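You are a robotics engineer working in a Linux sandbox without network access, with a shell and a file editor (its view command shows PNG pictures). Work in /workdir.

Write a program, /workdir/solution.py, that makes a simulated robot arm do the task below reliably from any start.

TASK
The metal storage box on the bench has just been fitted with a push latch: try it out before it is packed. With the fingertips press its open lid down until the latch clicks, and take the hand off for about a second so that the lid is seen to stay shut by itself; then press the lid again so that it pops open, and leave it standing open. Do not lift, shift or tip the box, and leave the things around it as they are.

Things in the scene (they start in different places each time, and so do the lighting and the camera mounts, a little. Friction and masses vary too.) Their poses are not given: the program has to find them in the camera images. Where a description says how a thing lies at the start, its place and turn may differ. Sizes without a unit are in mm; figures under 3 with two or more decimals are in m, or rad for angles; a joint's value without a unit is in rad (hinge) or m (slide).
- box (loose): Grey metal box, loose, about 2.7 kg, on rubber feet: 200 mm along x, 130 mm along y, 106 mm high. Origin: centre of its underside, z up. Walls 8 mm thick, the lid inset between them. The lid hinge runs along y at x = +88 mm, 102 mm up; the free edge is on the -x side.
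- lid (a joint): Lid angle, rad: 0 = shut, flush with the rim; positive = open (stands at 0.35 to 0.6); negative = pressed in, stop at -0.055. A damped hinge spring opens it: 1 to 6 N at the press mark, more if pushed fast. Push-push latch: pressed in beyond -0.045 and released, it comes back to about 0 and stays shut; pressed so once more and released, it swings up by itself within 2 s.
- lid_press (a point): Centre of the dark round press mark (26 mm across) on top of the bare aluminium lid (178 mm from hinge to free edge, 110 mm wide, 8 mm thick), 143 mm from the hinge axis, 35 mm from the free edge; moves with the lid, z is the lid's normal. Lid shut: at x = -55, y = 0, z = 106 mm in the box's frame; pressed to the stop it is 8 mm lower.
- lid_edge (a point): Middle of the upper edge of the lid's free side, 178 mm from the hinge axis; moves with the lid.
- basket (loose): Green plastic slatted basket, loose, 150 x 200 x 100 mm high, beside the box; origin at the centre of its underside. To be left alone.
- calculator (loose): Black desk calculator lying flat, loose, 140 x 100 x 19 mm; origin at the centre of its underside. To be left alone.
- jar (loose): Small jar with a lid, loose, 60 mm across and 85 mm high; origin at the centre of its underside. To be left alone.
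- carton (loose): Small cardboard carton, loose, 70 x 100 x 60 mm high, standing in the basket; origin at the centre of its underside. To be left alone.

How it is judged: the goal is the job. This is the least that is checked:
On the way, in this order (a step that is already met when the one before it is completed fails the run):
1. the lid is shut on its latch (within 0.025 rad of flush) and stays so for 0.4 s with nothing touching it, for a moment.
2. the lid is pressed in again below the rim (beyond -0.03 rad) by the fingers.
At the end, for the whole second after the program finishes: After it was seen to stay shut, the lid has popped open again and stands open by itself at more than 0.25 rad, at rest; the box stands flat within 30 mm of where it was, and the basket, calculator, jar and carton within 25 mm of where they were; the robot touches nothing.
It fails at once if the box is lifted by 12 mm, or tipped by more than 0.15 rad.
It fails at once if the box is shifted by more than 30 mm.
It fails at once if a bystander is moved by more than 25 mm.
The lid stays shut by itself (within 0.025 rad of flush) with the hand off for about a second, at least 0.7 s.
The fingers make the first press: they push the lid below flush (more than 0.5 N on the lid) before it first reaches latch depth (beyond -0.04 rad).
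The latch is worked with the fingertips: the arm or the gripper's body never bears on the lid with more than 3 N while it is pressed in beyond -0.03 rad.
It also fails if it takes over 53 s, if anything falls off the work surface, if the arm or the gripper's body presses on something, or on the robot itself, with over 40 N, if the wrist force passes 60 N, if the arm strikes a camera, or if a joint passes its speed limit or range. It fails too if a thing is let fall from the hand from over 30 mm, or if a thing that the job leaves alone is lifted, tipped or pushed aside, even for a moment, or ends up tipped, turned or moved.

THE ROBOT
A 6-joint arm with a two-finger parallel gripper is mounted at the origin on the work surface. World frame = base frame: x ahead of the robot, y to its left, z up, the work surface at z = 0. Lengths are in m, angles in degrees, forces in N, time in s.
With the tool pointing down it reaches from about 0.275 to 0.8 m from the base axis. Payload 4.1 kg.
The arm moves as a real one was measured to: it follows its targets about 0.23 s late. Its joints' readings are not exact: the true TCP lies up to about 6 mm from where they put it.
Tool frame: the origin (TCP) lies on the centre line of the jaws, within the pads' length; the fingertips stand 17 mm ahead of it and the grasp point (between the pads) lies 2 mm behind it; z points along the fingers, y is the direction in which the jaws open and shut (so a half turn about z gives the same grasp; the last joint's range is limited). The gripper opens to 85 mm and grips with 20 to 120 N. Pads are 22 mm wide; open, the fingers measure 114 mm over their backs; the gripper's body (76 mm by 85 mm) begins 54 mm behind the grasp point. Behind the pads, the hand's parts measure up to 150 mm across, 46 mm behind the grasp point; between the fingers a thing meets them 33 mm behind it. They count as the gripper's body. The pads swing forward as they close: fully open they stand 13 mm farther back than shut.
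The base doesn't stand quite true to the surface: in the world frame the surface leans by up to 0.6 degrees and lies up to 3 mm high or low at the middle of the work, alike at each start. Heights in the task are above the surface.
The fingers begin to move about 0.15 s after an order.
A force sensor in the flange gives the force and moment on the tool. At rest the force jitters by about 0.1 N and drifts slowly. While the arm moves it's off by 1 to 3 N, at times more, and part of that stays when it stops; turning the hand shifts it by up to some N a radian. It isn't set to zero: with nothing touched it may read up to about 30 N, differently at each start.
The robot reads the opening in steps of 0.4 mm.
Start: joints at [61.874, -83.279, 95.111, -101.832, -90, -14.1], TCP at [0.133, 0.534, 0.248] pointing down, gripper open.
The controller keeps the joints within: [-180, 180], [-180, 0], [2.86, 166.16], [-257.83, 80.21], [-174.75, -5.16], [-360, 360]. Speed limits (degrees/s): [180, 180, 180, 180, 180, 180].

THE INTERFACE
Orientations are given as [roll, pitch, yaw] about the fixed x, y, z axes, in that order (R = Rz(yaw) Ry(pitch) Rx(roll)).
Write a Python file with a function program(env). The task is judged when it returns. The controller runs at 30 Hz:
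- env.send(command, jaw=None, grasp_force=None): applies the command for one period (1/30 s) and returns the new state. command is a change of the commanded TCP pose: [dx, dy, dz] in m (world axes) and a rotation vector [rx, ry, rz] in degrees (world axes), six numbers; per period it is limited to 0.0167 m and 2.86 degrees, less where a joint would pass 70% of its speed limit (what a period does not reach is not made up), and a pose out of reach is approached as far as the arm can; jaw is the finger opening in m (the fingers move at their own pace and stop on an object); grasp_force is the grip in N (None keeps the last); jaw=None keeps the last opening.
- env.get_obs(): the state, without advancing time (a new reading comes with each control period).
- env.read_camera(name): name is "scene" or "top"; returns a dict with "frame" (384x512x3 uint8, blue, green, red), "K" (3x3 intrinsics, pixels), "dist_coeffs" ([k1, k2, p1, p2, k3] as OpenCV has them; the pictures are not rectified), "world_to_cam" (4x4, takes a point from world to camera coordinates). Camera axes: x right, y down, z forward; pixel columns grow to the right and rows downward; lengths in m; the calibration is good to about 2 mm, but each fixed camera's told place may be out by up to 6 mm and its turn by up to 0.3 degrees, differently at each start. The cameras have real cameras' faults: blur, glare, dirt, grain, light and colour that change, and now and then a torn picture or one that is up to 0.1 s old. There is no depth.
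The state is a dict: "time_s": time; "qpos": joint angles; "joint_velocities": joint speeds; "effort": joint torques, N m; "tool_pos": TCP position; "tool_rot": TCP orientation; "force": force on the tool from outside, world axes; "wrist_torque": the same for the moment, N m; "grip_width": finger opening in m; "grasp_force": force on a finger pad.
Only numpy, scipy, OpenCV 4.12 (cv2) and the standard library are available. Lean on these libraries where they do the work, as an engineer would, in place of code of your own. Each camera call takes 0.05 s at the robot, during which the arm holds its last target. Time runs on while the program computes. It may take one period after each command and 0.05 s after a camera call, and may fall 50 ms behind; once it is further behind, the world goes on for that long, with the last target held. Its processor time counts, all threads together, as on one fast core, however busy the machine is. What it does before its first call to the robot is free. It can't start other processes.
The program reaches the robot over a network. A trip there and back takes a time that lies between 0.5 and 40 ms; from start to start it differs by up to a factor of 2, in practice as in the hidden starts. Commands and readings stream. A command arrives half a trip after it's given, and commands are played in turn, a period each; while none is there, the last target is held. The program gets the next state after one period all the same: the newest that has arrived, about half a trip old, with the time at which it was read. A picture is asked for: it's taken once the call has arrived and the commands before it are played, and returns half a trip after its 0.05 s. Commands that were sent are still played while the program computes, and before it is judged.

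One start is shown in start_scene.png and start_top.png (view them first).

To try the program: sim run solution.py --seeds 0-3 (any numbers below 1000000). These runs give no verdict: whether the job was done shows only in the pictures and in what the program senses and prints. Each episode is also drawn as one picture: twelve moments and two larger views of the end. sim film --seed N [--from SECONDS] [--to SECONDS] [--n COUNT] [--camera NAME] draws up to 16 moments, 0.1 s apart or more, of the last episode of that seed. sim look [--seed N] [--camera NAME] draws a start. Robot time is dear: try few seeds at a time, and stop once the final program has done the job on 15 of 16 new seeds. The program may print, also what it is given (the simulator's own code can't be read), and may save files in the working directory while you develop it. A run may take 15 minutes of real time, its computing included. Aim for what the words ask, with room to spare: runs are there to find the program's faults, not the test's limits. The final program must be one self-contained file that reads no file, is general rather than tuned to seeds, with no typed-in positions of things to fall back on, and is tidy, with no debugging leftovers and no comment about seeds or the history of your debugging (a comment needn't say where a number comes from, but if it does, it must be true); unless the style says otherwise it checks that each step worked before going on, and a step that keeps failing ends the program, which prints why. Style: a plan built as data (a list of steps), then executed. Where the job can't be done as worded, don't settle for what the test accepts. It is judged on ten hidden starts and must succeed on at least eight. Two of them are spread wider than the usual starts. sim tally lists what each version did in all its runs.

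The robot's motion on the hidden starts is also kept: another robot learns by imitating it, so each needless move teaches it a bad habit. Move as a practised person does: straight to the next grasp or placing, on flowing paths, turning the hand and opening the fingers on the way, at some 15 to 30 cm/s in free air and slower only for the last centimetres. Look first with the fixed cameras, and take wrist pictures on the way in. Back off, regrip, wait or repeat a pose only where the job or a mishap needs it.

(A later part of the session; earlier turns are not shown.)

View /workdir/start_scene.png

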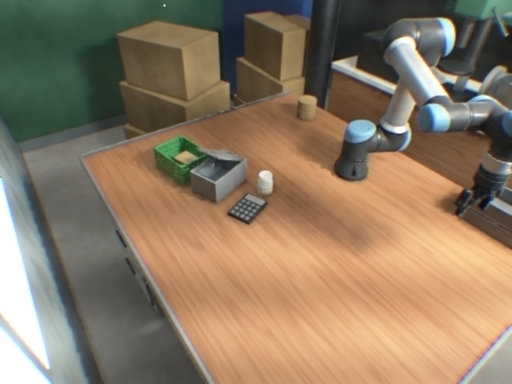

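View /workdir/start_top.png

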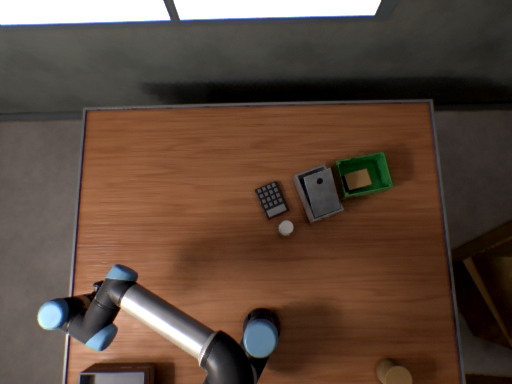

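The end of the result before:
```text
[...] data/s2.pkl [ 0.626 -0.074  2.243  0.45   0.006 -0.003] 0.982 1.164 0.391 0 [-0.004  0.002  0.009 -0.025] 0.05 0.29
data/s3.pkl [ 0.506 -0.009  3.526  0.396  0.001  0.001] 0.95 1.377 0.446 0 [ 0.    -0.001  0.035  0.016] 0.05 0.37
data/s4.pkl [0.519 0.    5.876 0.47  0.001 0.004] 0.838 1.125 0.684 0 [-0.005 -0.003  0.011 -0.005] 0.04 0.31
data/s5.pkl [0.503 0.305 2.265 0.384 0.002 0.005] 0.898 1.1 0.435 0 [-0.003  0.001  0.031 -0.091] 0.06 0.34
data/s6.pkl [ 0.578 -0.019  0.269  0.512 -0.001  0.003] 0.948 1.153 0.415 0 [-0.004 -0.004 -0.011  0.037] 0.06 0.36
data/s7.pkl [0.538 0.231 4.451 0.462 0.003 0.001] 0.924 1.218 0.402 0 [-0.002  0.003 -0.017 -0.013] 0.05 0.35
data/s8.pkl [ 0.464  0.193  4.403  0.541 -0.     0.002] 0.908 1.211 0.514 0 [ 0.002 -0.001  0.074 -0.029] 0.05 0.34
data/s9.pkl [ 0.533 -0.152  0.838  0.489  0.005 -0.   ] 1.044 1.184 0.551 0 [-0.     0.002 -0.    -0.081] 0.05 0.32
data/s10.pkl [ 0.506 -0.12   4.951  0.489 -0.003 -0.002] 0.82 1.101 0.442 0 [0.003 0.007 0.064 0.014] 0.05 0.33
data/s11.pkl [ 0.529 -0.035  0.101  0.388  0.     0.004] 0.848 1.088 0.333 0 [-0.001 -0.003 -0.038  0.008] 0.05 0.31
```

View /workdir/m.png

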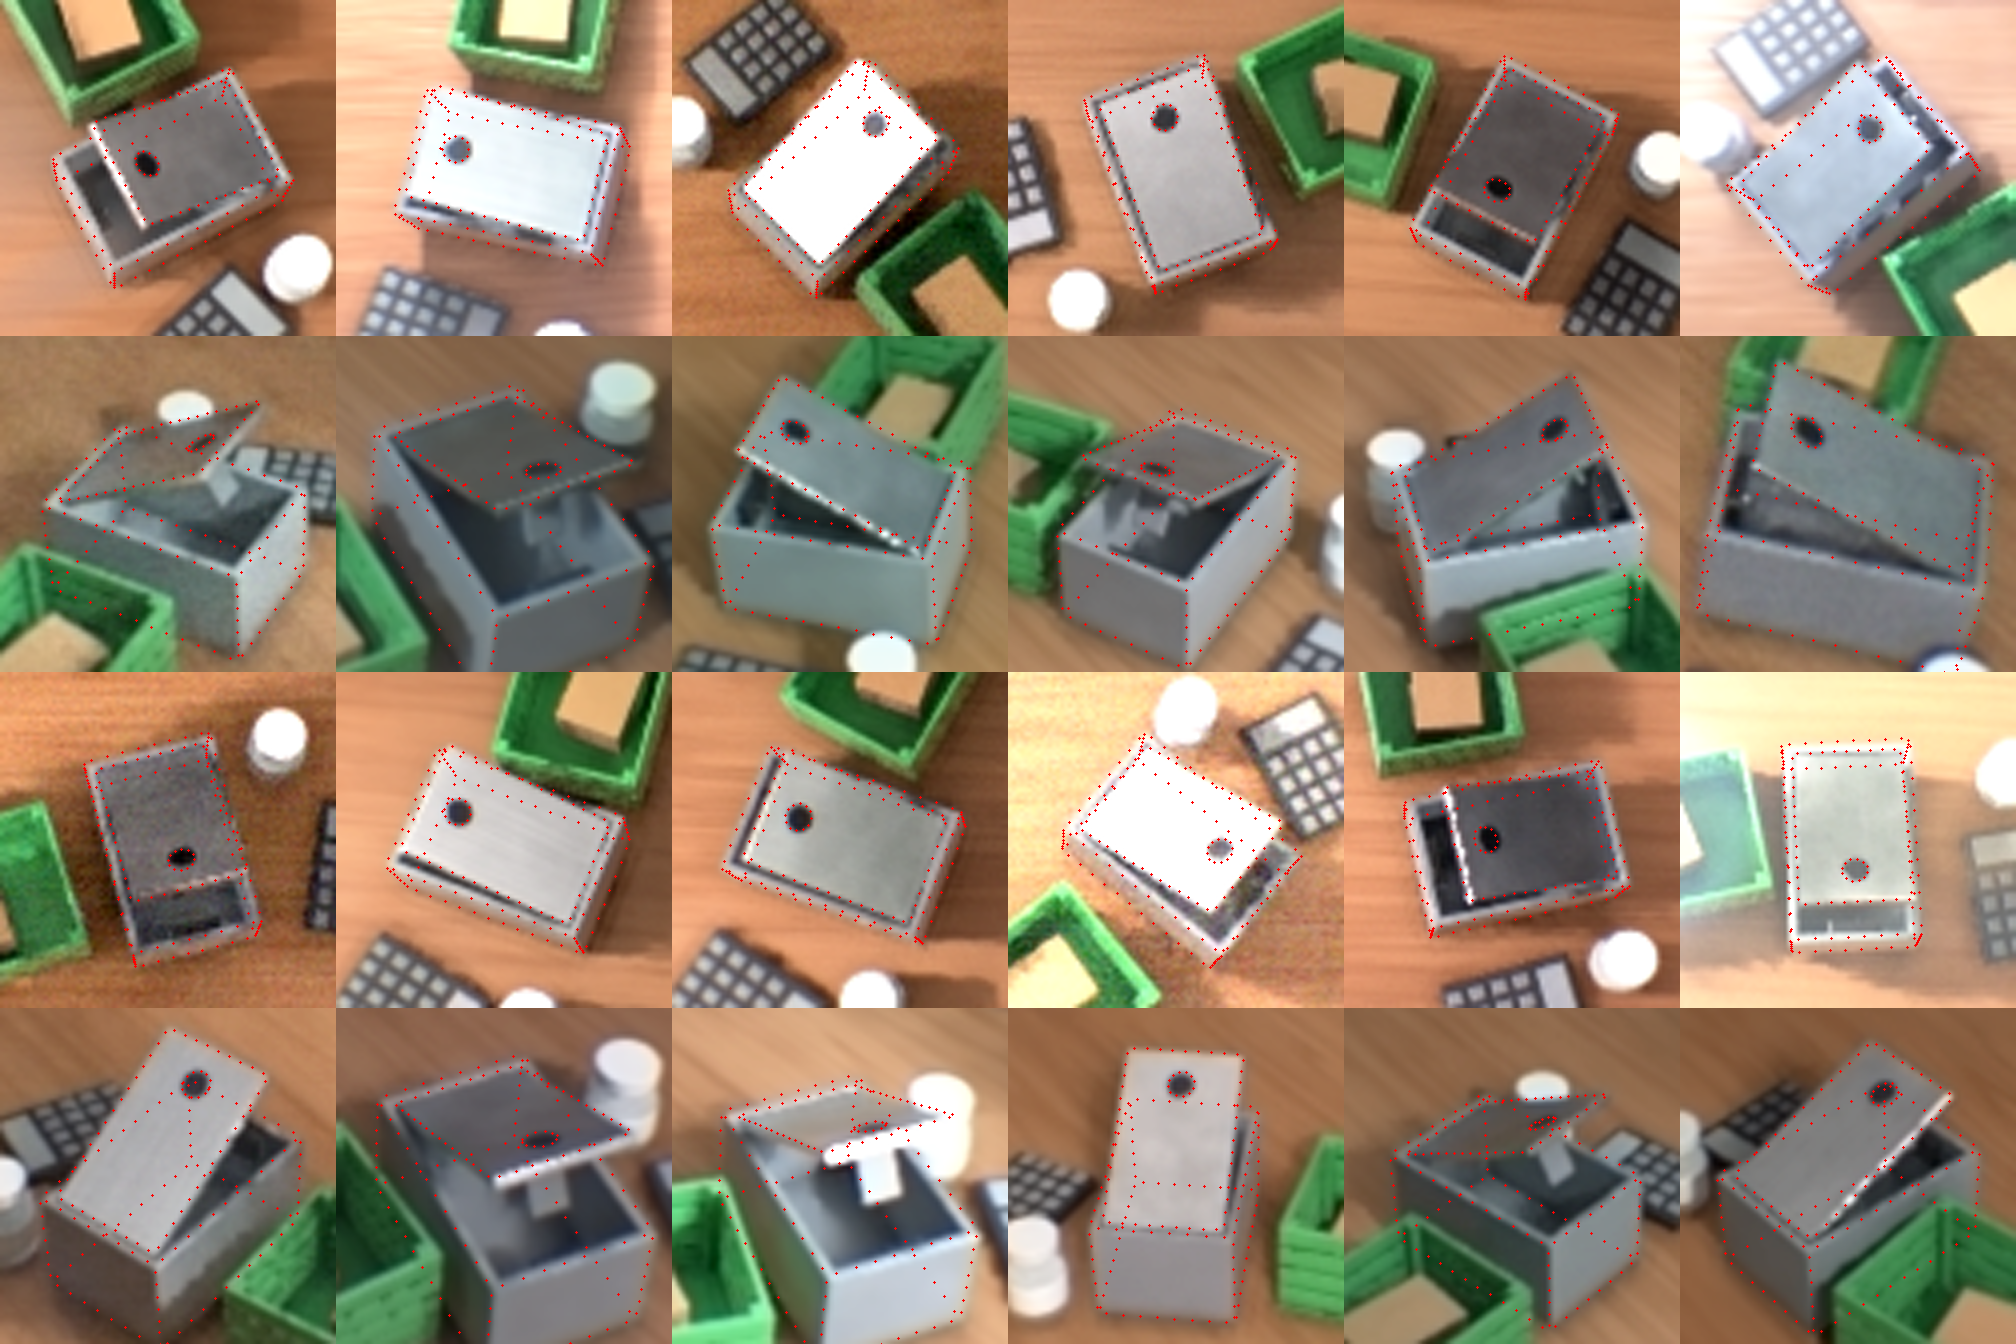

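```bash
cd /workdir; cat > probe_tail.py <<'E'

import pickle,time
def program(env):
    def look():
        s={c:[env.read_camera(c) for _ in range(3)] for c in ('top','scene')}
        pics.append(s); return s
    pics=[];log=[]
    s=look(); p=find_box(View(s['top']),View(s['scene']))[0]
    o=env.get_obs(); cmd=o['tool_pos'].copy()
    def step(t,r=0):
        nonlocal cmd,o
        o=env.send(np.r_[t-cmd,0,0,r],jaw=0.0,grasp_force=60); cmd=t.copy()
        log.append(np.r_[o['time_s'],cmd,o['tool_pos'],o['force'],o['grip_width']])
    def line(t,T,r=0):
        a=cmd.copy();n=int(T*30);l=0
        for i in range(1,n+1):
            u=(1-np.cos(np.pi*i/n))/2; step(a+(t-a)*u,r*(u-l)); l=u
    W=lambda a: turned(lid_point(a),p[2])+[p[0],p[1],0.017]
    yaw=(np.degrees(p[2])+90)%180-90
    line(W(p[3])+[0,0,.07],3,yaw-o['tool_rot'][2])
    line(W(p[3])+[0,0,.02],.6); line(cmd,.6)
    f0=o['force'][2]
    line(W(p[3]),.5)
    for a in np.linspace(p[3],.08,30): step(W(a))
    for k in range(2):
        while o['force'][2]-f0<16 and cmd[2]>0.10: step(cmd-[0,0,.006/30])
        line(cmd+[0,0,.04 if k==0 else .15],.5 if k==0 else 1); line(cmd,.5); look(); 
        if k==0: line(W(.08),.5)
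    line(cmd,1.5);look()
    pickle.dump((p,np.array(log),pics),open('/workdir/data/probe_%.2f_%.2f.pkl'%(p[0],p[1]),'wb'))
E
cat vision.py probe_tail.py > probe.py; sim run probe.py --seeds 0-1; python3 -c "import matplotlib"; ls data pics
```

```text
seed 0: ran (19.31 s, 0.35 s of it while the program computed)
  peaks (forces smoothed over 0.04 s; joint_speed as a share of its limit): {'wrist_N': 20.23, 'joint_speed': 0.28}
seed 1: ran (18.64 s, 0.31 s of it while the program computed)
  peaks (forces smoothed over 0.04 s; joint_speed as a share of its limit): {'wrist_N': 19.51, 'joint_speed': 0.17}
seed 0 drawn, picture: /workdir/pics/film_14_0.png
seed 1 drawn, picture: /workdir/pics/film_14_1.png
2 run
data:
probe_0.52_0.25.pkl
probe_0.58_-0.08.pkl
s0.pkl
s1.pkl
s10.pkl
s11.pkl
s2.pkl
s3.pkl
s4.pkl
s5.pkl
s6.pkl
s7.pkl
s8.pkl
s9.pkl

pics:
film_14_0.png
film_14_1.png
look_1.png
Traceback (most recent call last):
  File "<string>", line 1, in <module>
    import matplotlib
ModuleNotFoundError: No module named 'matplotlib'
```

```bash
cd /workdir; python3 - <<'E'
import pickle,glob,numpy as np
for f in sorted(glob.glob('data/probe*')):
    p,L,_=pickle.load(open(f,'rb')); print(f,p)
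    f0=L[123,7:10]
    for i,r in enumerate(L):
        if (i%8==0 or (r[9]-f0[2]>7 and i%2==0)) and i<len(L)-40: print('%.2f cmd %.1f z %.1f  F %.1f %.1f %.1f w %.1f'%(r[0],r[3]*1e3-17,r[6]*1e3-17,*(r[7:10]-f0),r[10]*1e3))
E
```

View /workdir/pics/film_14_0.png

```text
data/probe_0.52_0.25.pkl [ 5.23095934e-01  2.46815941e-01  4.48302028e+00  4.61495796e-01
 -4.28718498e-03  4.46497209e-03]
0.65 cmd 231.3 z 231.3  F -0.2 -0.4 -0.2 w 85.3
0.92 cmd 231.5 z 231.4  F -0.8 0.3 -0.2 w 66.4
1.18 cmd 232.0 z 231.6  F -1.3 0.2 -0.5 w 25.7
1.45 cmd 232.7 z 232.1  F 0.4 0.7 -0.8 w 0.0
1.72 cmd 233.7 z 233.0  F -1.2 -0.3 -0.6 w 0.0
1.98 cmd 234.7 z 233.9  F -0.8 -0.1 0.1 w 0.0
2.25 cmd 235.8 z 234.9  F 1.1 0.7 -1.0 w 0.0
2.52 cmd 236.9 z 236.0  F -0.4 0.2 1.1 w 0.0
2.78 cmd 237.8 z 237.1  F -0.2 0.4 1.1 w 0.0
3.05 cmd 238.6 z 238.0  F -0.2 -1.3 -1.0 w 0.0
3.32 cmd 239.1 z 238.7  F -0.4 -0.1 -0.7 w 0.0
3.58 cmd 239.3 z 239.1  F -0.2 -0.2 -1.2 w 0.0
3.85 cmd 222.8 z 237.2  F 0.1 0.2 -0.2 w 0.0
4.12 cmd 192.6 z 215.7  F 0.6 -0.6 0.5 w 0.0
4.38 cmd 189.3 z 194.1  F -0.2 0.2 -0.4 w 0.0
4.65 cmd 189.3 z 189.8  F 0.0 -0.7 0.1 w 0.0
4.92 cmd 187.3 z 189.3  F 0.0 -0.2 -0.1 w 0.0
5.18 cmd 172.6 z 183.8  F 0.1 0.6 2.6 w -0.0
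5.45 cmd 164.2 z 172.6  F 0.1 0.1 2.1 w -0.0
5.72 cmd 150.3 z 162.0  F 0.1 0.3 2.3 w -0.0
5.98 cmd 135.9 z 148.3  F -0.7 -3.6 2.3 w 0.0
6.25 cmd 121.2 z 133.9  F -0.1 -3.9 3.6 w 0.0
6.52 cmd 116.2 z 120.9  F 0.4 -5.0 3.4 w 0.0
6.78 cmd 114.6 z 116.6  F 0.0 -4.3 3.7 w 0.0
7.05 cmd 113.0 z 114.7  F 0.9 -4.2 3.6 w 0.0
7.32 cmd 111.4 z 113.1  F 0.3 -4.2 4.3 w 0.0
7.58 cmd 109.8 z 111.6  F 0.3 -3.8 4.4 w 0.0
7.85 cmd 108.2 z 110.0  F 0.7 -3.2 4.7 w 0.0
8.12 cmd 106.6 z 108.4  F 0.9 -3.3 5.2 w 0.0
8.38 cmd 105.0 z 106.8  F 0.8 -3.2 5.3 w 0.0
8.65 cmd 103.4 z 105.3  F 0.6 -3.1 5.0 w 0.0
8.85 cmd 102.2 z 104.3  F -0.7 -3.9 9.0 w 0.0
8.92 cmd 101.8 z 104.0  F -2.0 -4.2 10.8 w 0.0
8.98 cmd 101.4 z 103.7  F -2.5 -4.5 12.4 w 0.0
9.05 cmd 101.0 z 103.4  F -3.0 -5.0 14.2 w 0.0
9.12 cmd 100.6 z 103.1  F -3.9 -5.7 16.2 w -0.0
9.18 cmd 102.3 z 102.9  F -4.4 -6.0 18.1 w -0.0
9.25 cmd 107.2 z 102.8  F -4.2 -5.7 17.2 w -0.0
9.32 cmd 114.4 z 103.4  F -2.0 -4.2 10.7 w 0.0
9.45 cmd 130.6 z 109.3  F 0.9 -1.1 0.6 w 0.0
9.72 cmd 140.6 z 132.3  F -0.0 -0.2 0.2 w 0.0
9.98 cmd 140.6 z 139.6  F -0.2 -0.2 -1.0 w 0.0
10.56 cmd 136.8 z 140.5  F 0.2 -0.5 -0.7 w 0.0
10.82 cmd 119.6 z 132.4  F -0.2 0.7 0.3 w 0.0
11.09 cmd 116.4 z 120.2  F -0.3 -0.5 -0.2 w 0.0
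11.36 cmd 114.8 z 116.4  F 0.3 -0.3 -0.1 w 0.0
11.62 cmd 113.2 z 114.6  F 0.1 -0.5 -0.3 w 0.0
11.89 cmd 111.6 z 113.0  F -0.4 -0.8 2.3 w -0.0
12.16 cmd 110.0 z 111.7  F -1.2 -0.9 4.2 w -0.0
12.43 cmd 108.4 z 110.1  F -1.5 -0.7 4.9 w -0.0
12.69 cmd 106.8 z 108.6  F -1.6 0.1 5.5 w -0.0
12.96 cmd 105.2 z 107.0  F -1.0 -0.1 5.1 w -0.0
13.22 cmd 103.6 z 105.4  F -1.1 -0.5 5.1 w -0.0
13.43 cmd 102.4 z 104.3  F -2.1 -1.0 8.2 w -0.0
13.49 cmd 102.0 z 104.1  F -3.1 -1.2 10.3 w -0.0
13.56 cmd 101.6 z 103.8  F -3.7 -1.6 12.2 w -0.0
13.62 cmd 101.2 z 103.5  F -4.4 -2.0 13.7 w -0.0
13.69 cmd 100.8 z 103.2  F -5.3 -2.3 15.4 w -0.0
13.76 cmd 101.0 z 103.0  F -6.3 -2.6 17.3 w -0.0
13.82 cmd 104.3 z 102.7  F -6.6 -2.8 18.0 w -0.0
13.89 cmd 110.7 z 102.9  F -5.3 -2.5 14.4 w -0.0
14.03 cmd 131.5 z 107.1  F 0.3 0.1 0.1 w -0.0
14.29 cmd 191.2 z 143.3  F -0.1 0.3 -0.2 w 0.0
14.56 cmd 240.6 z 199.5  F -0.2 0.8 -0.8 w 0.0
14.82 cmd 250.6 z 239.9  F 0.4 -0.4 0.3 w 0.0
15.09 cmd 250.6 z 249.4  F 0.0 -0.8 -0.2 w 0.0
15.67 cmd 250.6 z 250.6  F -0.0 -0.6 -0.9 w 0.0
data/probe_0.58_-0.08.pkl [ 5.83193043e-01 -8.04995350e-02  5.17114979e+00  5.59645551e-01
  5.77765504e-03  1.59398217e-03]
0.69 cmd 231.3 z 231.3  F -3.2 20.7 0.0 w 85.3
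0.96 cmd 231.8 z 231.4  F -3.8 20.9 -0.3 w 66.4
1.23 cmd 233.0 z 232.1  F -2.4 21.1 -0.3 w 25.7
1.49 cmd 234.9 z 233.6  F -0.5 21.2 -0.0 w 0.0
1.76 cmd 237.2 z 235.7  F 1.0 19.8 -1.3 w 0.0
2.02 cmd 239.9 z 238.0  F 4.8 17.0 -1.1 w 0.0
2.29 cmd 242.7 z 240.5  F 6.1 13.8 0.3 w 0.0
2.56 cmd 245.4 z 243.2  F 5.6 9.4 0.5 w 0.0
2.83 cmd 247.7 z 246.1  F 4.8 6.5 0.1 w 0.0
3.09 cmd 249.6 z 248.4  F 3.8 4.9 0.3 w 0.0
3.36 cmd 250.8 z 250.1  F 1.8 0.0 -0.7 w 0.0
3.62 cmd 251.3 z 251.0  F 0.5 -0.2 -1.3 w 0.0
3.89 cmd 234.9 z 249.2  F 0.5 0.2 -0.0 w 0.0
4.16 cmd 204.7 z 227.8  F 0.4 -1.1 -0.2 w 0.0
4.42 cmd 201.3 z 206.1  F -0.1 0.3 -0.5 w 0.0
4.69 cmd 201.3 z 201.8  F -0.1 0.0 0.1 w 0.0
4.96 cmd 199.4 z 201.3  F 0.0 0.2 0.0 w 0.0
5.22 cmd 184.6 z 195.8  F 0.7 -0.3 0.4 w 0.0
5.49 cmd 175.3 z 184.5  F 0.3 -0.1 1.7 w 0.0
5.76 cmd 158.5 z 172.3  F 0.4 0.7 2.8 w -0.0
6.03 cmd 140.6 z 155.9  F 3.2 -1.1 2.6 w 0.0
6.29 cmd 122.1 z 138.2  F 3.1 -3.2 3.5 w 0.0
6.56 cmd 116.2 z 122.0  F 2.7 -3.5 3.2 w 0.0
6.83 cmd 114.6 z 117.0  F 3.5 -2.6 3.7 w 0.0
7.09 cmd 113.0 z 115.0  F 3.0 -2.0 3.9 w 0.0
7.36 cmd 111.4 z 113.4  F 3.6 -2.0 3.9 w 0.0
7.62 cmd 109.8 z 111.8  F 3.7 -1.3 3.8 w 0.0
7.89 cmd 108.2 z 110.2  F 3.8 -0.9 4.7 w 0.0
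8.16 cmd 106.6 z 108.6  F 3.2 -0.7 4.9 w 0.0
8.43 cmd 105.0 z 107.0  F 2.8 -0.8 5.3 w 0.0
8.69 cmd 103.4 z 105.4  F 2.8 -0.6 5.3 w 0.0
8.96 cmd 101.8 z 103.8  F 3.0 -0.9 5.4 w 0.0
9.22 cmd 100.2 z 102.3  F 1.8 -0.7 8.3 w 0.0
9.29 cmd 99.8 z 102.1  F 1.4 -0.3 10.4 w 0.0
9.36 cmd 99.4 z 101.8  F 0.5 0.3 12.4 w 0.0
9.43 cmd 99.0 z 101.5  F -0.6 0.3 14.5 w 0.0
9.49 cmd 98.6 z 101.2  F -1.5 0.4 16.1 w 0.0
9.56 cmd 100.3 z 100.9  F -2.1 0.7 18.1 w 0.0
9.62 cmd 105.2 z 100.9  F -1.8 0.6 17.5 w 0.0
9.69 cmd 112.4 z 101.6  F 0.8 -0.4 10.4 w 0.0
9.76 cmd 120.7 z 103.5  F 2.8 -0.7 1.6 w 0.0
10.03 cmd 138.6 z 125.3  F -0.1 1.3 -1.4 w 0.0
10.29 cmd 138.6 z 136.9  F 0.4 -0.3 -0.3 w 0.0
10.86 cmd 137.7 z 138.6  F 0.4 0.2 -0.3 w 0.0
11.12 cmd 122.7 z 134.2  F -0.2 -0.2 0.1 w 0.0
11.39 cmd 116.8 z 121.8  F 0.2 0.1 -0.1 w 0.0
11.66 cmd 115.2 z 117.0  F 0.3 0.0 0.4 w 0.0
11.93 cmd 113.6 z 115.0  F 0.6 -0.0 0.1 w 0.0
12.19 cmd 112.0 z 113.4  F 0.5 0.0 -0.2 w 0.0
12.46 cmd 110.4 z 111.8  F -0.1 0.5 0.1 w 0.0
12.72 cmd 108.8 z 110.3  F -1.6 1.1 4.8 w -0.0
12.99 cmd 107.2 z 108.9  F -1.5 0.7 5.1 w -0.0
13.26 cmd 105.6 z 107.3  F -1.7 1.1 4.9 w -0.0
13.53 cmd 104.0 z 105.7  F -2.1 1.5 5.3 w -0.0
13.79 cmd 102.4 z 104.1  F -1.6 1.0 5.3 w -0.0
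14.06 cmd 100.8 z 102.6  F -2.1 1.8 7.1 w -0.0
14.12 cmd 100.4 z 102.2  F -3.0 1.9 9.0 w -0.0
14.19 cmd 100.0 z 102.0  F -3.9 1.8 11.0 w -0.0
14.26 cmd 99.6 z 101.7  F -4.9 2.1 12.8 w -0.0
14.32 cmd 99.2 z 101.4  F -5.6 2.5 14.8 w -0.0
14.39 cmd 98.8 z 101.1  F -6.6 2.5 16.8 w -0.0
14.46 cmd 100.5 z 100.8  F -7.3 2.5 18.6 w 0.0
14.53 cmd 105.3 z 100.8  F -7.2 2.5 18.2 w 0.0
14.59 cmd 113.1 z 101.4  F -4.4 1.8 11.0 w -0.0
14.86 cmd 166.0 z 124.0  F -0.6 -0.3 -1.7 w 0.0
15.12 cmd 224.0 z 176.5  F -0.5 0.5 -0.4 w 0.0
15.39 cmd 248.8 z 227.0  F 0.7 -0.6 0.6 w 0.0
15.66 cmd 248.8 z 246.0  F 1.3 0.1 -0.8 w 0.0
16.23 cmd 248.8 z 248.8  F 0.2 0.6 -0.6 w 0.0
```

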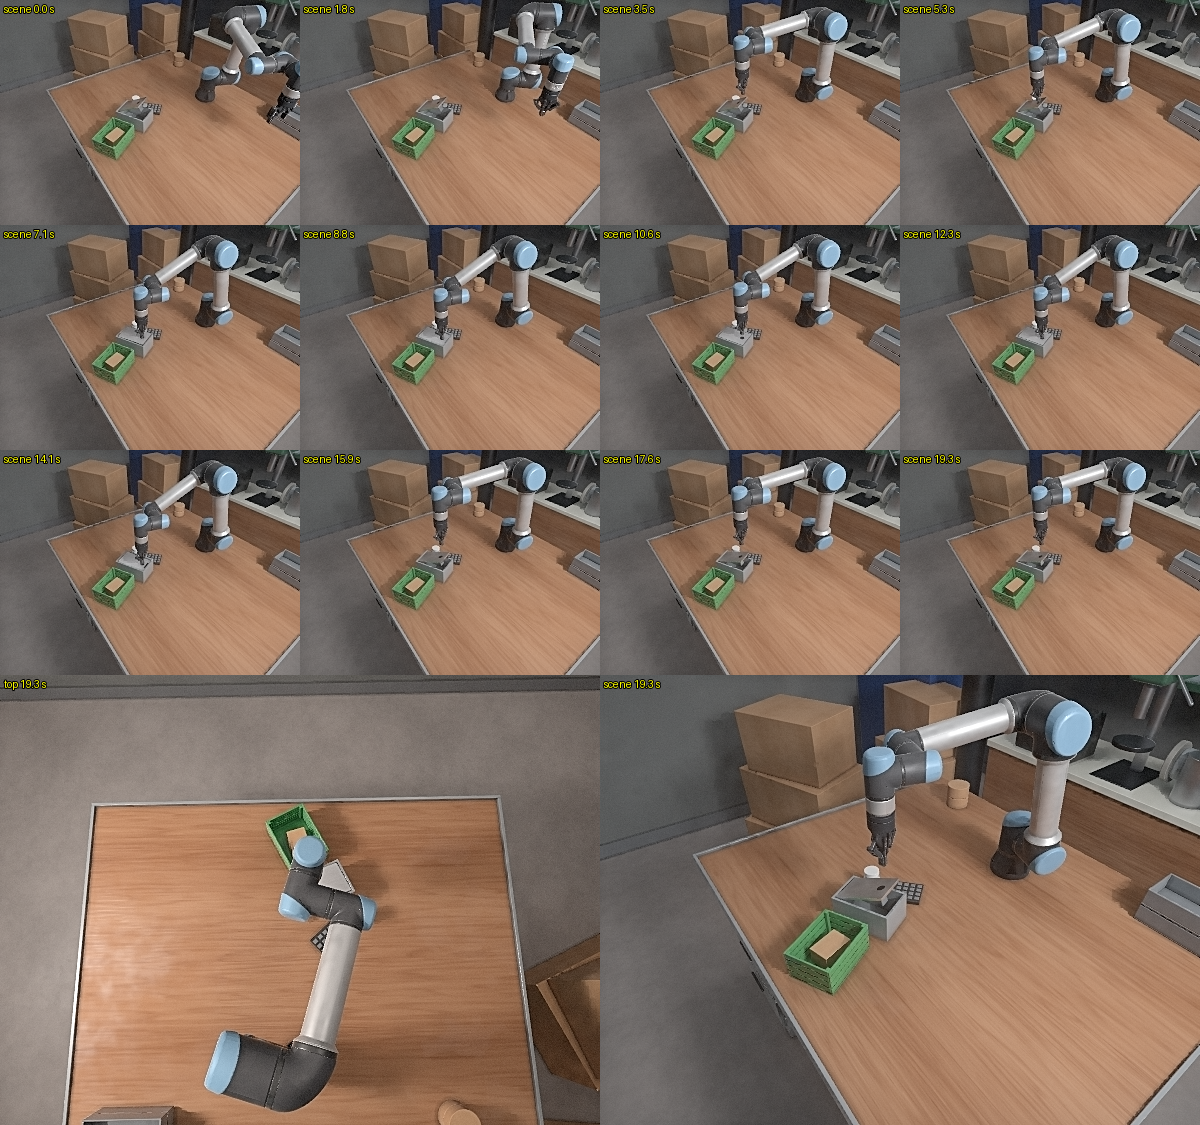

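```bash
cd /workdir; cat > solution.py <<'E'
"""Try out a box's push latch: press the lid shut, let go, press it again, leave it open.

The box is found by fitting a model of its edges to the pictures of both fixed cameras.
The shut fingers follow the arc of the press mark until they feel the lid's stop, and the
scene camera checks the lid after each press. The steps are listed in PLAN, at the end.
Units are m, rad, s and N unless a name or comment says otherwise.
"""
from dataclasses import dataclass
from typing import Callable, NamedTuple, Optional

import cv2
import numpy as np
from scipy import interpolate, ndimage, optimize

UP = np.array([0.0, 0.0, 1.0])

# The box, in its own frame
BOX_HALF_X, BOX_HALF_Y, BOX_HEIGHT = 0.100, 0.065, 0.106
HINGE_X, HINGE_Z = 0.088, 0.102
LID_LENGTH, LID_HALF_WIDTH, LID_HALF_THICKNESS = 0.178, 0.055, 0.004
MARK_REACH, MARK_RADIUS = 0.143, 0.013
LID_STOP, LID_OPEN_MIN, LID_OPEN_MAX = -0.055, 0.35, 0.60

# The robot
PERIOD = 1 / 30
TIP_AHEAD, PAD_HALF_WIDTH = 0.017, 0.011
REACH_MIN, REACH_MAX = 0.30, 0.82
GRIP_FORCE = 60.0

# Motion
AIR_SPEED, LID_SPEED, LATCH_SPEED = 0.27, 0.09, 0.016
ACCELERATION = 0.6
TURN_RATE = 1.0
CLEARANCE = 0.03            # of the fingertips over the lid
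HEIGHT_DOUBT = 0.016        # the stop is felt for this far above and below its nominal height
PRESS_FORCE = 13.0          # well above the lid's spring, so only the stop gives this much
PRESS_FORCE_RAISE = 5.0     # added each time a press has to be repeated

# Checks
MATCH_MIN = 0.45            # edge match below which a fit is not believed
SEEN_SHUT, SEEN_OPEN, SEEN_STILL = 0.07, 0.28, 0.025
SHUT_WATCH_TIME = 0.4       # with the lift, the look and the way back: a good second off the lid
SWING_TIME = 2.0
TRIES = 3


class StepFailed(Exception):
    """A step did not have its effect; the message says why."""


# ---------------------------------------------------------------- geometry

def lid_point(angle, reach=MARK_REACH, side=0.0, above=0.0):
    """Box-frame place of a point on (or above) the lid's top face; arguments broadcast."""
    cos, sin, out = np.cos(angle), np.sin(angle), LID_HALF_THICKNESS + above
    return np.stack(np.broadcast_arrays(HINGE_X - reach * cos + out * sin, side,
                                        HINGE_Z + reach * sin + out * cos), axis=-1)


def turned(points, yaw):
    """Points turned about the vertical; arguments broadcast."""
    x, y, z = np.moveaxis(points, -1, 0)
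    cos, sin = np.cos(yaw), np.sin(yaw)
    return np.stack(np.broadcast_arrays(cos * x - sin * y, sin * x + cos * y, z), axis=-1)


def pieces(start, end, length):
    """A straight edge cut into short pieces: an array indexed by piece, end and coordinate."""
    knots = np.linspace(start, end, round(np.linalg.norm(end - start) / length) + 1)
    return np.stack([knots[:-1], knots[1:]], axis=1)


def body_edges():
    """Pieces of the edges of the box's body, and the normals of the two faces that meet at each."""
    corners = np.array([[1, -1, 0], [1, 1, 0], [-1, 1, 0], [-1, -1, 0]]) * [BOX_HALF_X, BOX_HALF_Y, 0]
    walls = np.array([[0, -1, 0], [1, 0, 0], [0, 1, 0], [-1, 0, 0]])
    edges, faces = [], []
    for i, wall in enumerate(walls):
        a, b, rim = corners[i - 1], corners[i], BOX_HEIGHT * UP
        for start, end, other in ((a + rim, b + rim, UP), (a, b, -UP), (a, a + rim, walls[i - 1])):
            edges.append(pieces(start, end, 0.016))
            faces += [(wall, other)] * len(edges[-1])
    return np.concatenate(edges), np.array(faces)


def lid_edges():
    """Pieces of the outlines of the lid and of its press mark, as (reach, side) on the lid."""
    corners = np.array([[0, -1], [0, 1], [1, 1], [1, -1]]) * [LID_LENGTH, LID_HALF_WIDTH]
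    outline = [pieces(corners[i - 1], corners[i], 0.012) for i in range(4)]
    phase = np.linspace(0, 2 * np.pi, 13)
    ring = np.c_[MARK_REACH + MARK_RADIUS * np.cos(phase), MARK_RADIUS * np.sin(phase)]
    return np.concatenate(outline + [np.stack([ring[:-1], ring[1:]], axis=1)])


BODY_EDGES, BODY_FACES = body_edges()
LID_EDGES = lid_edges()


def body_edges_in_sight(eyes, angles):
    """For each box-frame eye and lid angle, which of BODY_EDGES neither body nor lid hides."""
    middles = BODY_EDGES.mean(axis=1)
    sights = eyes[:, None] - middles
    facing = (np.einsum("pek,efk->pef", sights, BODY_FACES) > 0).any(axis=2)
    centre = lid_point(angles, LID_LENGTH / 2)[:, None]
    along = lid_point(angles, LID_LENGTH / 2 + 1.0)[:, None] - centre
    normal = lid_point(angles, LID_LENGTH / 2, above=1.0)[:, None] - centre
    share = ((centre - middles) * normal).sum(axis=2) / (sights * normal).sum(axis=2)
    hits = middles + share[..., None] * sights - centre
    covered = ((share > 0) & (abs(hits[..., 1]) < LID_HALF_WIDTH)
               & (abs((hits * along).sum(axis=2)) < LID_LENGTH / 2))
    return facing & ~covered


@dataclass
class Box:
    place: np.ndarray           # x, y: the mean of what the two cameras say
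    scene_place: np.ndarray     # x, y as the scene camera has it, calibration error included
    yaw: float
    lid_angle: float            # as last seen

    def tcp_on_lid(self, angle):
        """TCP places that keep the pads' edge on one spot of the lid, and on the mark when shut."""
        tcp = lid_point(angle, MARK_REACH + PAD_HALF_WIDTH) + [PAD_HALF_WIDTH, 0, TIP_AHEAD]
        return turned(tcp, self.yaw) + [*self.place, 0]


# ---------------------------------------------------------------- seeing

class View:
    """A look through one fixed camera: a rectified picture and the directions of its edges."""

    def __init__(self, env, name):
        # The median of three pictures removes tears and some grain; the logarithm evens out light.
        shots = [env.read_camera(name) for _ in range(3)]
        frame = np.median([shot["frame"] for shot in shots], axis=0).astype(np.float32)
        camera = shots[0]
        self.image = np.log(cv2.undistort(frame, camera["K"], camera["dist_coeffs"]) + 30)
        self.projection = camera["K"] @ camera["world_to_cam"][:3]
        self.eye = np.linalg.inv(camera["world_to_cam"])[:3, 3]

        # An edge is held as the cosine and sine of twice its direction, scaled by its strength
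        # against the local contrast. Changes of hue count double, as shadows have little of them.
        smooth = cv2.GaussianBlur(self.image, None, 0.6)
        smooth = 2 * smooth - smooth.mean(axis=2, keepdims=True)
        gx, gy = (cv2.Scharr(smooth, -1, *order, scale=1 / 32) for order in ((1, 0), (0, 1)))
        xx, yy, xy = (np.einsum("ijk,ijk->ij", a, b) for a, b in ((gx, gx), (gy, gy), (gx, gy)))
        energy = xx + yy + 0.03 ** 2
        contrast = np.sqrt(energy * cv2.GaussianBlur(energy, None, 2.0))
        self.edges = np.dstack([(yy - xx) / contrast, -2 * xy / contrast])

    def project(self, points):
        scaled = points @ self.projection[:, :3].T + self.projection[:, 3]
        return scaled[..., :2] / scaled[..., 2:]

    def at_height(self, pixels, height):
        """World points that are seen at the pixels and lie at the given height."""
        rays = np.c_[pixels, np.ones(len(pixels))] @ np.linalg.inv(self.projection[:, :3]).T
        return self.eye + rays * ((height - self.eye[2]) / rays[:, 2])[:, None]

    def dark_spots(self, count):
        """Pixels within the arm's reach that look most like the press mark: darker than all around."""
        grey = cv2.GaussianBlur(self.image.mean(axis=2), None, 1.0)
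        ring = cv2.circle(np.zeros((13, 13), np.uint8), (6, 6), 6, 1)
        depth = cv2.erode(grey, ring) - cv2.blur(grey, (3, 3))
        rows, cols = np.nonzero(depth == ndimage.maximum_filter(depth, 7))
        spots = np.c_[cols, rows][np.argsort(-depth[rows, cols])]
        places = self.at_height(spots, lid_point(LID_OPEN_MIN)[2])
        return spots[np.hypot(places[:, 0], places[:, 1]) < REACH_MAX][:count]

    def match(self, poses, blur=None):
        """How well the picture's edges follow the box's, for each row (x, y, yaw, lid angle).

        The true pose gives a little under 1, a random one about 0. A blur (pixels) forgives
        poses that are only roughly right.
        """
        x, y, yaw, angle = np.transpose(poses)
        origin = np.c_[x, y, np.zeros_like(x)]
        body = np.broadcast_to(BODY_EDGES, (len(x), *BODY_EDGES.shape))
        lid = lid_point(angle[:, None, None], LID_EDGES[..., 0], LID_EDGES[..., 1])
        seen = np.c_[body_edges_in_sight(turned(self.eye - origin, -yaw), angle), np.ones(lid.shape[:2])]
        model = turned(np.concatenate([body, lid], axis=1), yaw[:, None, None])
        ends = self.project(model + origin[:, None, None])
        du, dv = np.moveaxis(ends[:, :, 1] - ends[:, :, 0], -1, 0)
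        length = np.hypot(du, dv) + 1e-6
        edges = cv2.GaussianBlur(self.edges, None, blur) if blur else self.edges
        found = cv2.remap(edges, ends.mean(axis=2).astype(np.float32), None, cv2.INTER_LINEAR)
        agreement = (found[..., 0] * (du ** 2 - dv ** 2) + found[..., 1] * 2 * du * dv) / length ** 2
        return np.average(agreement, axis=1, weights=seen * np.minimum(length, 2.5))


def guess_box_pose(top, scene, spot_count):
    """The best of a coarse set of poses that put the press mark on a dark spot of the top view."""
    spots = top.dark_spots(spot_count)
    grid = np.meshgrid(np.arange(len(spots)), np.radians(np.arange(0, 360, 8)),
                       np.linspace(LID_OPEN_MIN + 0.03, LID_OPEN_MAX - 0.03, 3))
    spot, yaw, angle = (axis.ravel() for axis in grid)
    mark = turned(lid_point(angle), yaw)
    poses = np.c_[(top.at_height(spots[spot], mark[:, 2]) - mark)[:, :2], yaw, angle]
    return poses[np.argmax(top.match(poses, blur=1.5) + scene.match(poses, blur=1.5))]


def fit_box(top, scene, guess):
    """Refine a pose in both views; returns the Box and its match.

    The cameras' calibrations are not exact, so they may disagree a little about the place.
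    """
    def misfit(trials):
        poses, split = trials[:4].T, np.pad(trials[4:].T, ((0, 0), (0, 2)))
        return -(top.match(poses + split) + scene.match(poses - split)) / 2

    centre, span = np.r_[guess, 0, 0], np.array([0.018, 0.018, 0.15, 0.15, 0.012, 0.012])
    fit = optimize.differential_evolution(
        misfit, np.c_[centre - span, centre + span], x0=centre, popsize=8, maxiter=55, tol=0.003,
        vectorized=True, updating="deferred", polish=False, rng=np.random.default_rng(0))
    return Box(fit.x[:2], fit.x[:2] - fit.x[4:], *fit.x[2:4]), -fit.fun


def measure_lid(env, box):
    """The lid's angle now. The arm hides it from above, so only the scene camera is asked."""
    angles = np.arange(LID_STOP, LID_OPEN_MAX + 0.1, 0.005)
    matches = View(env, "scene").match([(*box.scene_place, box.yaw, angle) for angle in angles])
    return angles[np.argmax(matches)]


# ---------------------------------------------------------------- moving

class Hand:
    """Streams smooth paths to the arm, with the fingers shut and pointing down."""

    def __init__(self, env):
        self.env = env
        self.state = env.get_obs()
        self.target = np.array(self.state["tool_pos"])
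        self.speed = 0.0
        self.forces = [self.state["force"][2]]
        self.force_zero = self.forces[0]

    def zero_force(self):
        """Take the last half second, spent in free air, as the sensor's zero."""
        self.force_zero = np.median(self.forces[-15:])

    def push(self):
        """How hard the fingers are pushing down."""
        return np.mean(self.forces[-2:]) - self.force_zero

    def step(self, target, turn=0.0):
        command = [*(target - self.target), 0.0, 0.0, np.degrees(turn)]
        self.state = self.env.send(command, jaw=0.0, grasp_force=GRIP_FORCE)
        self.target = target
        self.forces.append(self.state["force"][2])

    def hold(self, seconds):
        for _ in range(round(seconds / PERIOD)):
            self.step(self.target)

    def follow(self, path, speed_limit, end_speed=0.0, turns=0.0, force_limit=np.inf):
        """Run along a finely sampled path; returns True if the force limit ended the move.

        The speed limit and the turn made so far are given per point, or as one number for all.
        """
        gaps = np.linalg.norm(np.diff(path, axis=0), axis=1)
        along = np.r_[0, np.cumsum(gaps)]
        limits = np.r_[self.speed, np.broadcast_to(speed_limit, len(path))[1:-1], end_speed]
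        speeds = np.sqrt(np.min(limits ** 2 + 2 * ACCELERATION * abs(along - along[:, None]), axis=1))
        times = np.r_[0, np.cumsum(2 * gaps / (speeds[:-1] + speeds[1:]))]
        ticks = np.linspace(0, times[-1], int(np.ceil(times[-1] / PERIOD)) + 1)
        knots = np.c_[path, np.broadcast_to(turns, len(path))]
        poses = interpolate.make_interp_spline(times, knots, k=1)(ticks)
        for target, turn in zip(poses[1:, :3], np.diff(poses[:, 3])):
            self.step(target, turn)
            if self.push() > force_limit:
                self.speed = 0.0
                return True
        self.speed = end_speed
        return False

    def rise_to(self, height):
        if height > self.target[2] + 0.001:
            self.follow(np.linspace(self.target, [*self.target[:2], height], 60), AIR_SPEED)


# ---------------------------------------------------------------- the steps

@dataclass
class Job:
    """What the steps share."""
    env: object
    hand: Hand
    box: Optional[Box] = None
    pressed: Optional[dict] = None      # the robot's state when it last felt the lid's stop


def find_box(job, attempt):
    """Locate the box and its open lid; each further attempt tries more dark spots."""
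    top, scene = View(job.env, "top"), View(job.env, "scene")
    box, match = fit_box(top, scene, guess_box_pose(top, scene, 6 * 3 ** attempt))
    if match < MATCH_MIN:
        raise StepFailed(f"nothing in the pictures fits the open box (best match {match:.2f})")
    job.box = box


def reach_over_lid(job, _attempt):
    """Sweep over and down towards the mark, lining the jaws up with the hinge; ends moving."""
    hand, box = job.hand, job.box
    start, end = hand.target, box.tcp_on_lid(box.lid_angle) + CLEARANCE * UP
    controls = np.array([start, (start + end) / 2 + 0.05 * UP, end + 0.07 * UP, end])
    path = interpolate.BPoly(controls[:, None], [0, 1])(np.linspace(0, 1, 200))
    path[:, :2] *= np.maximum(1, REACH_MIN / np.linalg.norm(path[:, :2], axis=1))[:, None]
    travel = np.linalg.norm((path - start)[:, :2], axis=1)
    turn = (box.yaw - np.radians(hand.state["tool_rot"][2]) + np.pi / 2) % np.pi - np.pi / 2
    speed = travel[-1] / max(travel[-1] / AIR_SPEED, abs(turn) / TURN_RATE)
    if hand.follow(path, speed, LID_SPEED, turn * travel / travel[-1], force_limit=PRESS_FORCE):
        raise StepFailed("the hand met something on its way to the lid")
    if hand.state["grip_width"] > 0.005:
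        raise StepFailed("the fingers did not shut")
    hand.zero_force()


def press_lid(job, attempt):
    """Go down along the mark's arc, slowly at the end, until the lid is felt on its stop."""
    hand, box = job.hand, job.box
    stop = box.tcp_on_lid(LID_STOP)
    arc = box.tcp_on_lid(np.linspace(max(box.lid_angle, 0.0), LID_STOP, 100, endpoint=False))
    way = np.r_[arc, np.linspace(stop, stop - HEIGHT_DOUBT * UP, 30)]
    way = way[way[:, 2] < hand.target[2] - 0.005]
    path = np.r_[np.linspace(hand.target, way[0], 60, endpoint=False), way]
    limits = np.select([path[:, 2] < stop[2] + HEIGHT_DOUBT, path[:, 2] < way[0, 2] + CLEARANCE],
                       [LATCH_SPEED, LID_SPEED], AIR_SPEED)
    if not hand.follow(path, limits, force_limit=PRESS_FORCE + attempt * PRESS_FORCE_RAISE):
        raise StepFailed("the fingers did not feel the lid's stop")
    too_high = hand.state["tool_pos"][2] - stop[2]
    if too_high > HEIGHT_DOUBT:
        raise StepFailed(f"the fingers were blocked {1000 * too_high:.0f} mm above the lid's stop")
    job.pressed = hand.state


def take_hand_off(job, _attempt):
    """Lift just far enough that a lid which has not latched is seen to follow."""
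    latch_travel = -LID_STOP * MARK_REACH
    job.hand.rise_to(job.pressed["tool_pos"][2] + latch_travel + CLEARANCE)


def see_lid_stay_shut(job, _attempt):
    job.hand.hold(SHUT_WATCH_TIME)
    job.box.lid_angle = measure_lid(job.env, job.box)
    if job.box.lid_angle > SEEN_SHUT:
        raise StepFailed(f"the lid came back up to {job.box.lid_angle:.2f} rad")


def clear_lid_swing(job, _attempt=0):
    """Lift the fingertips above the highest place the lid's free edge can reach."""
    job.hand.rise_to(lid_point(LID_OPEN_MAX, LID_LENGTH)[2] + CLEARANCE + TIP_AHEAD)


def see_lid_stand_open(job, _attempt):
    """Let the lid finish its swing, and look until two looks agree on its angle."""
    hand, box = job.hand, job.box
    hand.hold(job.pressed["time_s"] + SWING_TIME - hand.state["time_s"])
    box.lid_angle = measure_lid(job.env, box)
    for _ in range(2 * TRIES):
        before, box.lid_angle = box.lid_angle, measure_lid(job.env, box)
        if abs(box.lid_angle - before) < SEEN_STILL:
            break
    if box.lid_angle < SEEN_OPEN:
        raise StepFailed(f"the lid stayed down at {box.lid_angle:.2f} rad")


class Step(NamedTuple):
    name: str
    action: Callable                # called with the job and how often this step has run before
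    retry_from: Optional[str] = None    # where to take the plan up again if this step fails


PLAN = [
    Step("find the box", find_box, retry_from="find the box"),
    Step("reach over the lid", reach_over_lid),
    Step("press the lid shut", press_lid),
    Step("take the hand off", take_hand_off),
    Step("see the lid stay shut", see_lid_stay_shut, retry_from="press the lid shut"),
    Step("press the lid again", press_lid),
    Step("clear the lid's swing", clear_lid_swing),
    Step("see the lid stand open", see_lid_stand_open, retry_from="press the lid again"),
]


def program(env):
    job = Job(env, Hand(env))
    names = [step.name for step in PLAN]
    runs = dict.fromkeys(names, 0)
    index = 0
    while index < len(PLAN):
        step = PLAN[index]
        runs[step.name] += 1
        try:
            step.action(job, runs[step.name] - 1)
            index += 1
        except StepFailed as why:
            print(f"Could not {step.name}: {why}.")
            if step.retry_from is None or runs[step.name] >= TRIES:
                print("Giving up.")
                if job.box is not None:
                    clear_lid_swing(job)
                return
            index = names.index(step.retry_from)
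    print(f"The latch held and let go; the lid stands open at {job.box.lid_angle:.2f} rad.")
E
cat > dev_tail.py <<'E'

# ---- logging harness
import pickle
_program=program
class _Rec:
    def __init__(s,e): s.e=e; s.log=[]; s.pics=[]; s.cmd=np.array(e.get_obs()['tool_pos'])
    def get_obs(s): return s.e.get_obs()
    def send(s,c,**k):
        o=s.e.send(c,**k); s.cmd=s.cmd+c[:3]; s.log.append(np.r_[o['time_s'],s.cmd,o['tool_pos'],o['force'],o['tool_rot'][2]]); return o
    def read_camera(s,n):
        r=s.e.read_camera(n); s.pics.append((n,s.e.get_obs()['time_s'],r)); return r
def program(env):
    r=_Rec(env); ev=[]; J=[]
    def wrap(st):
        def f(job,a):
            J.append(job)
            try: st.action(job,a)
            finally: ev.append((st.name,env.get_obs()['time_s'],job.box and job.box.lid_angle,job.hand.force_zero))
        return st._replace(action=f)
    PLAN[:]=[wrap(s) for s in PLAN]
    _program(r)
    b=J[0].box; L=np.array(r.log); F=L[:,9]-J[0].hand.force_zero
    n='/workdir/data/run_%.3f_%.3f.pkl'%tuple(b.place)
    pickle.dump((vars(b),L,r.pics,ev),open(n,'wb'))
    print(n,'yaw %.2f'%b.yaw,' | '.join('%.1fs %.3f'%e[1:3] for e in ev))
    ts=[e[1] for e in ev if e[0].startswith('press')]
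    out=[]
    for t in ts:
        i=np.searchsorted(L[:,0],t-1e-6); pre=(L[:,0]>t-3)&(L[:,0]<t)&(L[:,6]>L[i,6]+.003)
        out.append('stop z %.1f peak %.1f spring max %.1f'%(L[i,6]*1e3-17,F[i:i+15].max(),F[pre].max()))
    print(' ; '.join(out))
E
cat solution.py dev_tail.py > dev.py; sim run dev.py --seeds 2-5
```

```text
seed 2: ran (12.28 s, 0.41 s of it while the program computed)
  peaks (forces smoothed over 0.04 s; joint_speed as a share of its limit): {'wrist_N': 24.04, 'joint_speed': 0.29}
  printed:
    The latch held and let go; the lid stands open at 0.29 rad.
    /workdir/data/run_0.626_-0.074.pkl yaw 2.24 0.7s 0.447 | 4.2s 0.447 | 6.2s 0.447 | 6.7s 0.447 | 7.3s -0.030 | 8.7s -0.030 | 9.6s -0.030 | 11.0s 0.290
    stop z 102.7 peak 21.9 spring max 5.3 ; stop z 102.6 peak 21.9 spring max 5.3
seed 3: ran (16.92 s, 0.44 s of it while the program computed)
  peaks (forces smoothed over 0.04 s; joint_speed as a share of its limit): {'wrist_N': 41.26, 'joint_speed': 0.2}
  printed:
    Could not see the lid stay shut: the lid came back up to 0.69 rad.
    Could not see the lid stay shut: the lid came back up to 0.69 rad.
    The latch held and let go; the lid stands open at 0.29 rad.
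    /workdir/data/run_0.505_-0.009.pkl yaw 3.52 0.8s 0.396 | 3.6s 0.396 | 5.7s 0.396 | 6.2s 0.396 | 6.7s 0.695 | 8.2s 0.695 | 8.7s 0.695 | 9.3s 0.695 | 10.8s 0.695 | 11.4s 0.695 | 11.9s -0.015 | 13.3s -0.015 | 14.3s -0.015 | 15.6s 0.295
    stop z 101.8 peak 23.9 spring max 5.7 ; stop z 101.3 peak 29.8 spring max 5.9 ; stop z 100.4 peak 41.1 spring max 5.9 ; stop z 102.0 peak 22.2 spring max 5.3
seed 4: ran (11.87 s, 0.43 s of it while the program computed)
  peaks (forces smoothed over 0.04 s; joint_speed as a share of its limit): {'wrist_N': 25.82, 'joint_speed': 0.4}
  printed:
    The latch held and let go; the lid stands open at 0.29 rad.
    /workdir/data/run_0.519_-0.000.pkl yaw 5.88 0.7s 0.466 | 3.5s 0.466 | 5.7s 0.466 | 6.2s 0.466 | 6.8s -0.000 | 8.3s -0.000 | 9.3s -0.000 | 10.6s 0.290
    stop z 100.0 peak 24.8 spring max 5.2 ; stop z 100.0 peak 24.0 spring max 5.2
seed 5: ran (10.8 s, 0.43 s of it while the program computed)
  peaks (forces smoothed over 0.04 s; joint_speed as a share of its limit): {'wrist_N': 24.69, 'joint_speed': 0.33}
  printed:
    The latch held and let go; the lid stands open at 0.29 rad.
    /workdir/data/run_0.503_0.305.pkl yaw 2.26 0.7s 0.386 | 2.9s 0.386 | 4.8s 0.386 | 5.3s 0.386 | 5.9s -0.055 | 7.2s -0.055 | 8.2s -0.055 | 9.5s 0.295
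    stop z 103.6 peak 22.3 spring max 5.6 ; stop z 103.4 peak 23.3 spring max 5.6
seed 2 drawn, picture: /workdir/pics/film_18_2.png
seed 3 drawn, picture: /workdir/pics/film_18_3.png
seed 4 drawn, picture: /workdir/pics/film_18_4.png
seed 5 drawn, picture: /workdir/pics/film_18_5.png
4 run
```

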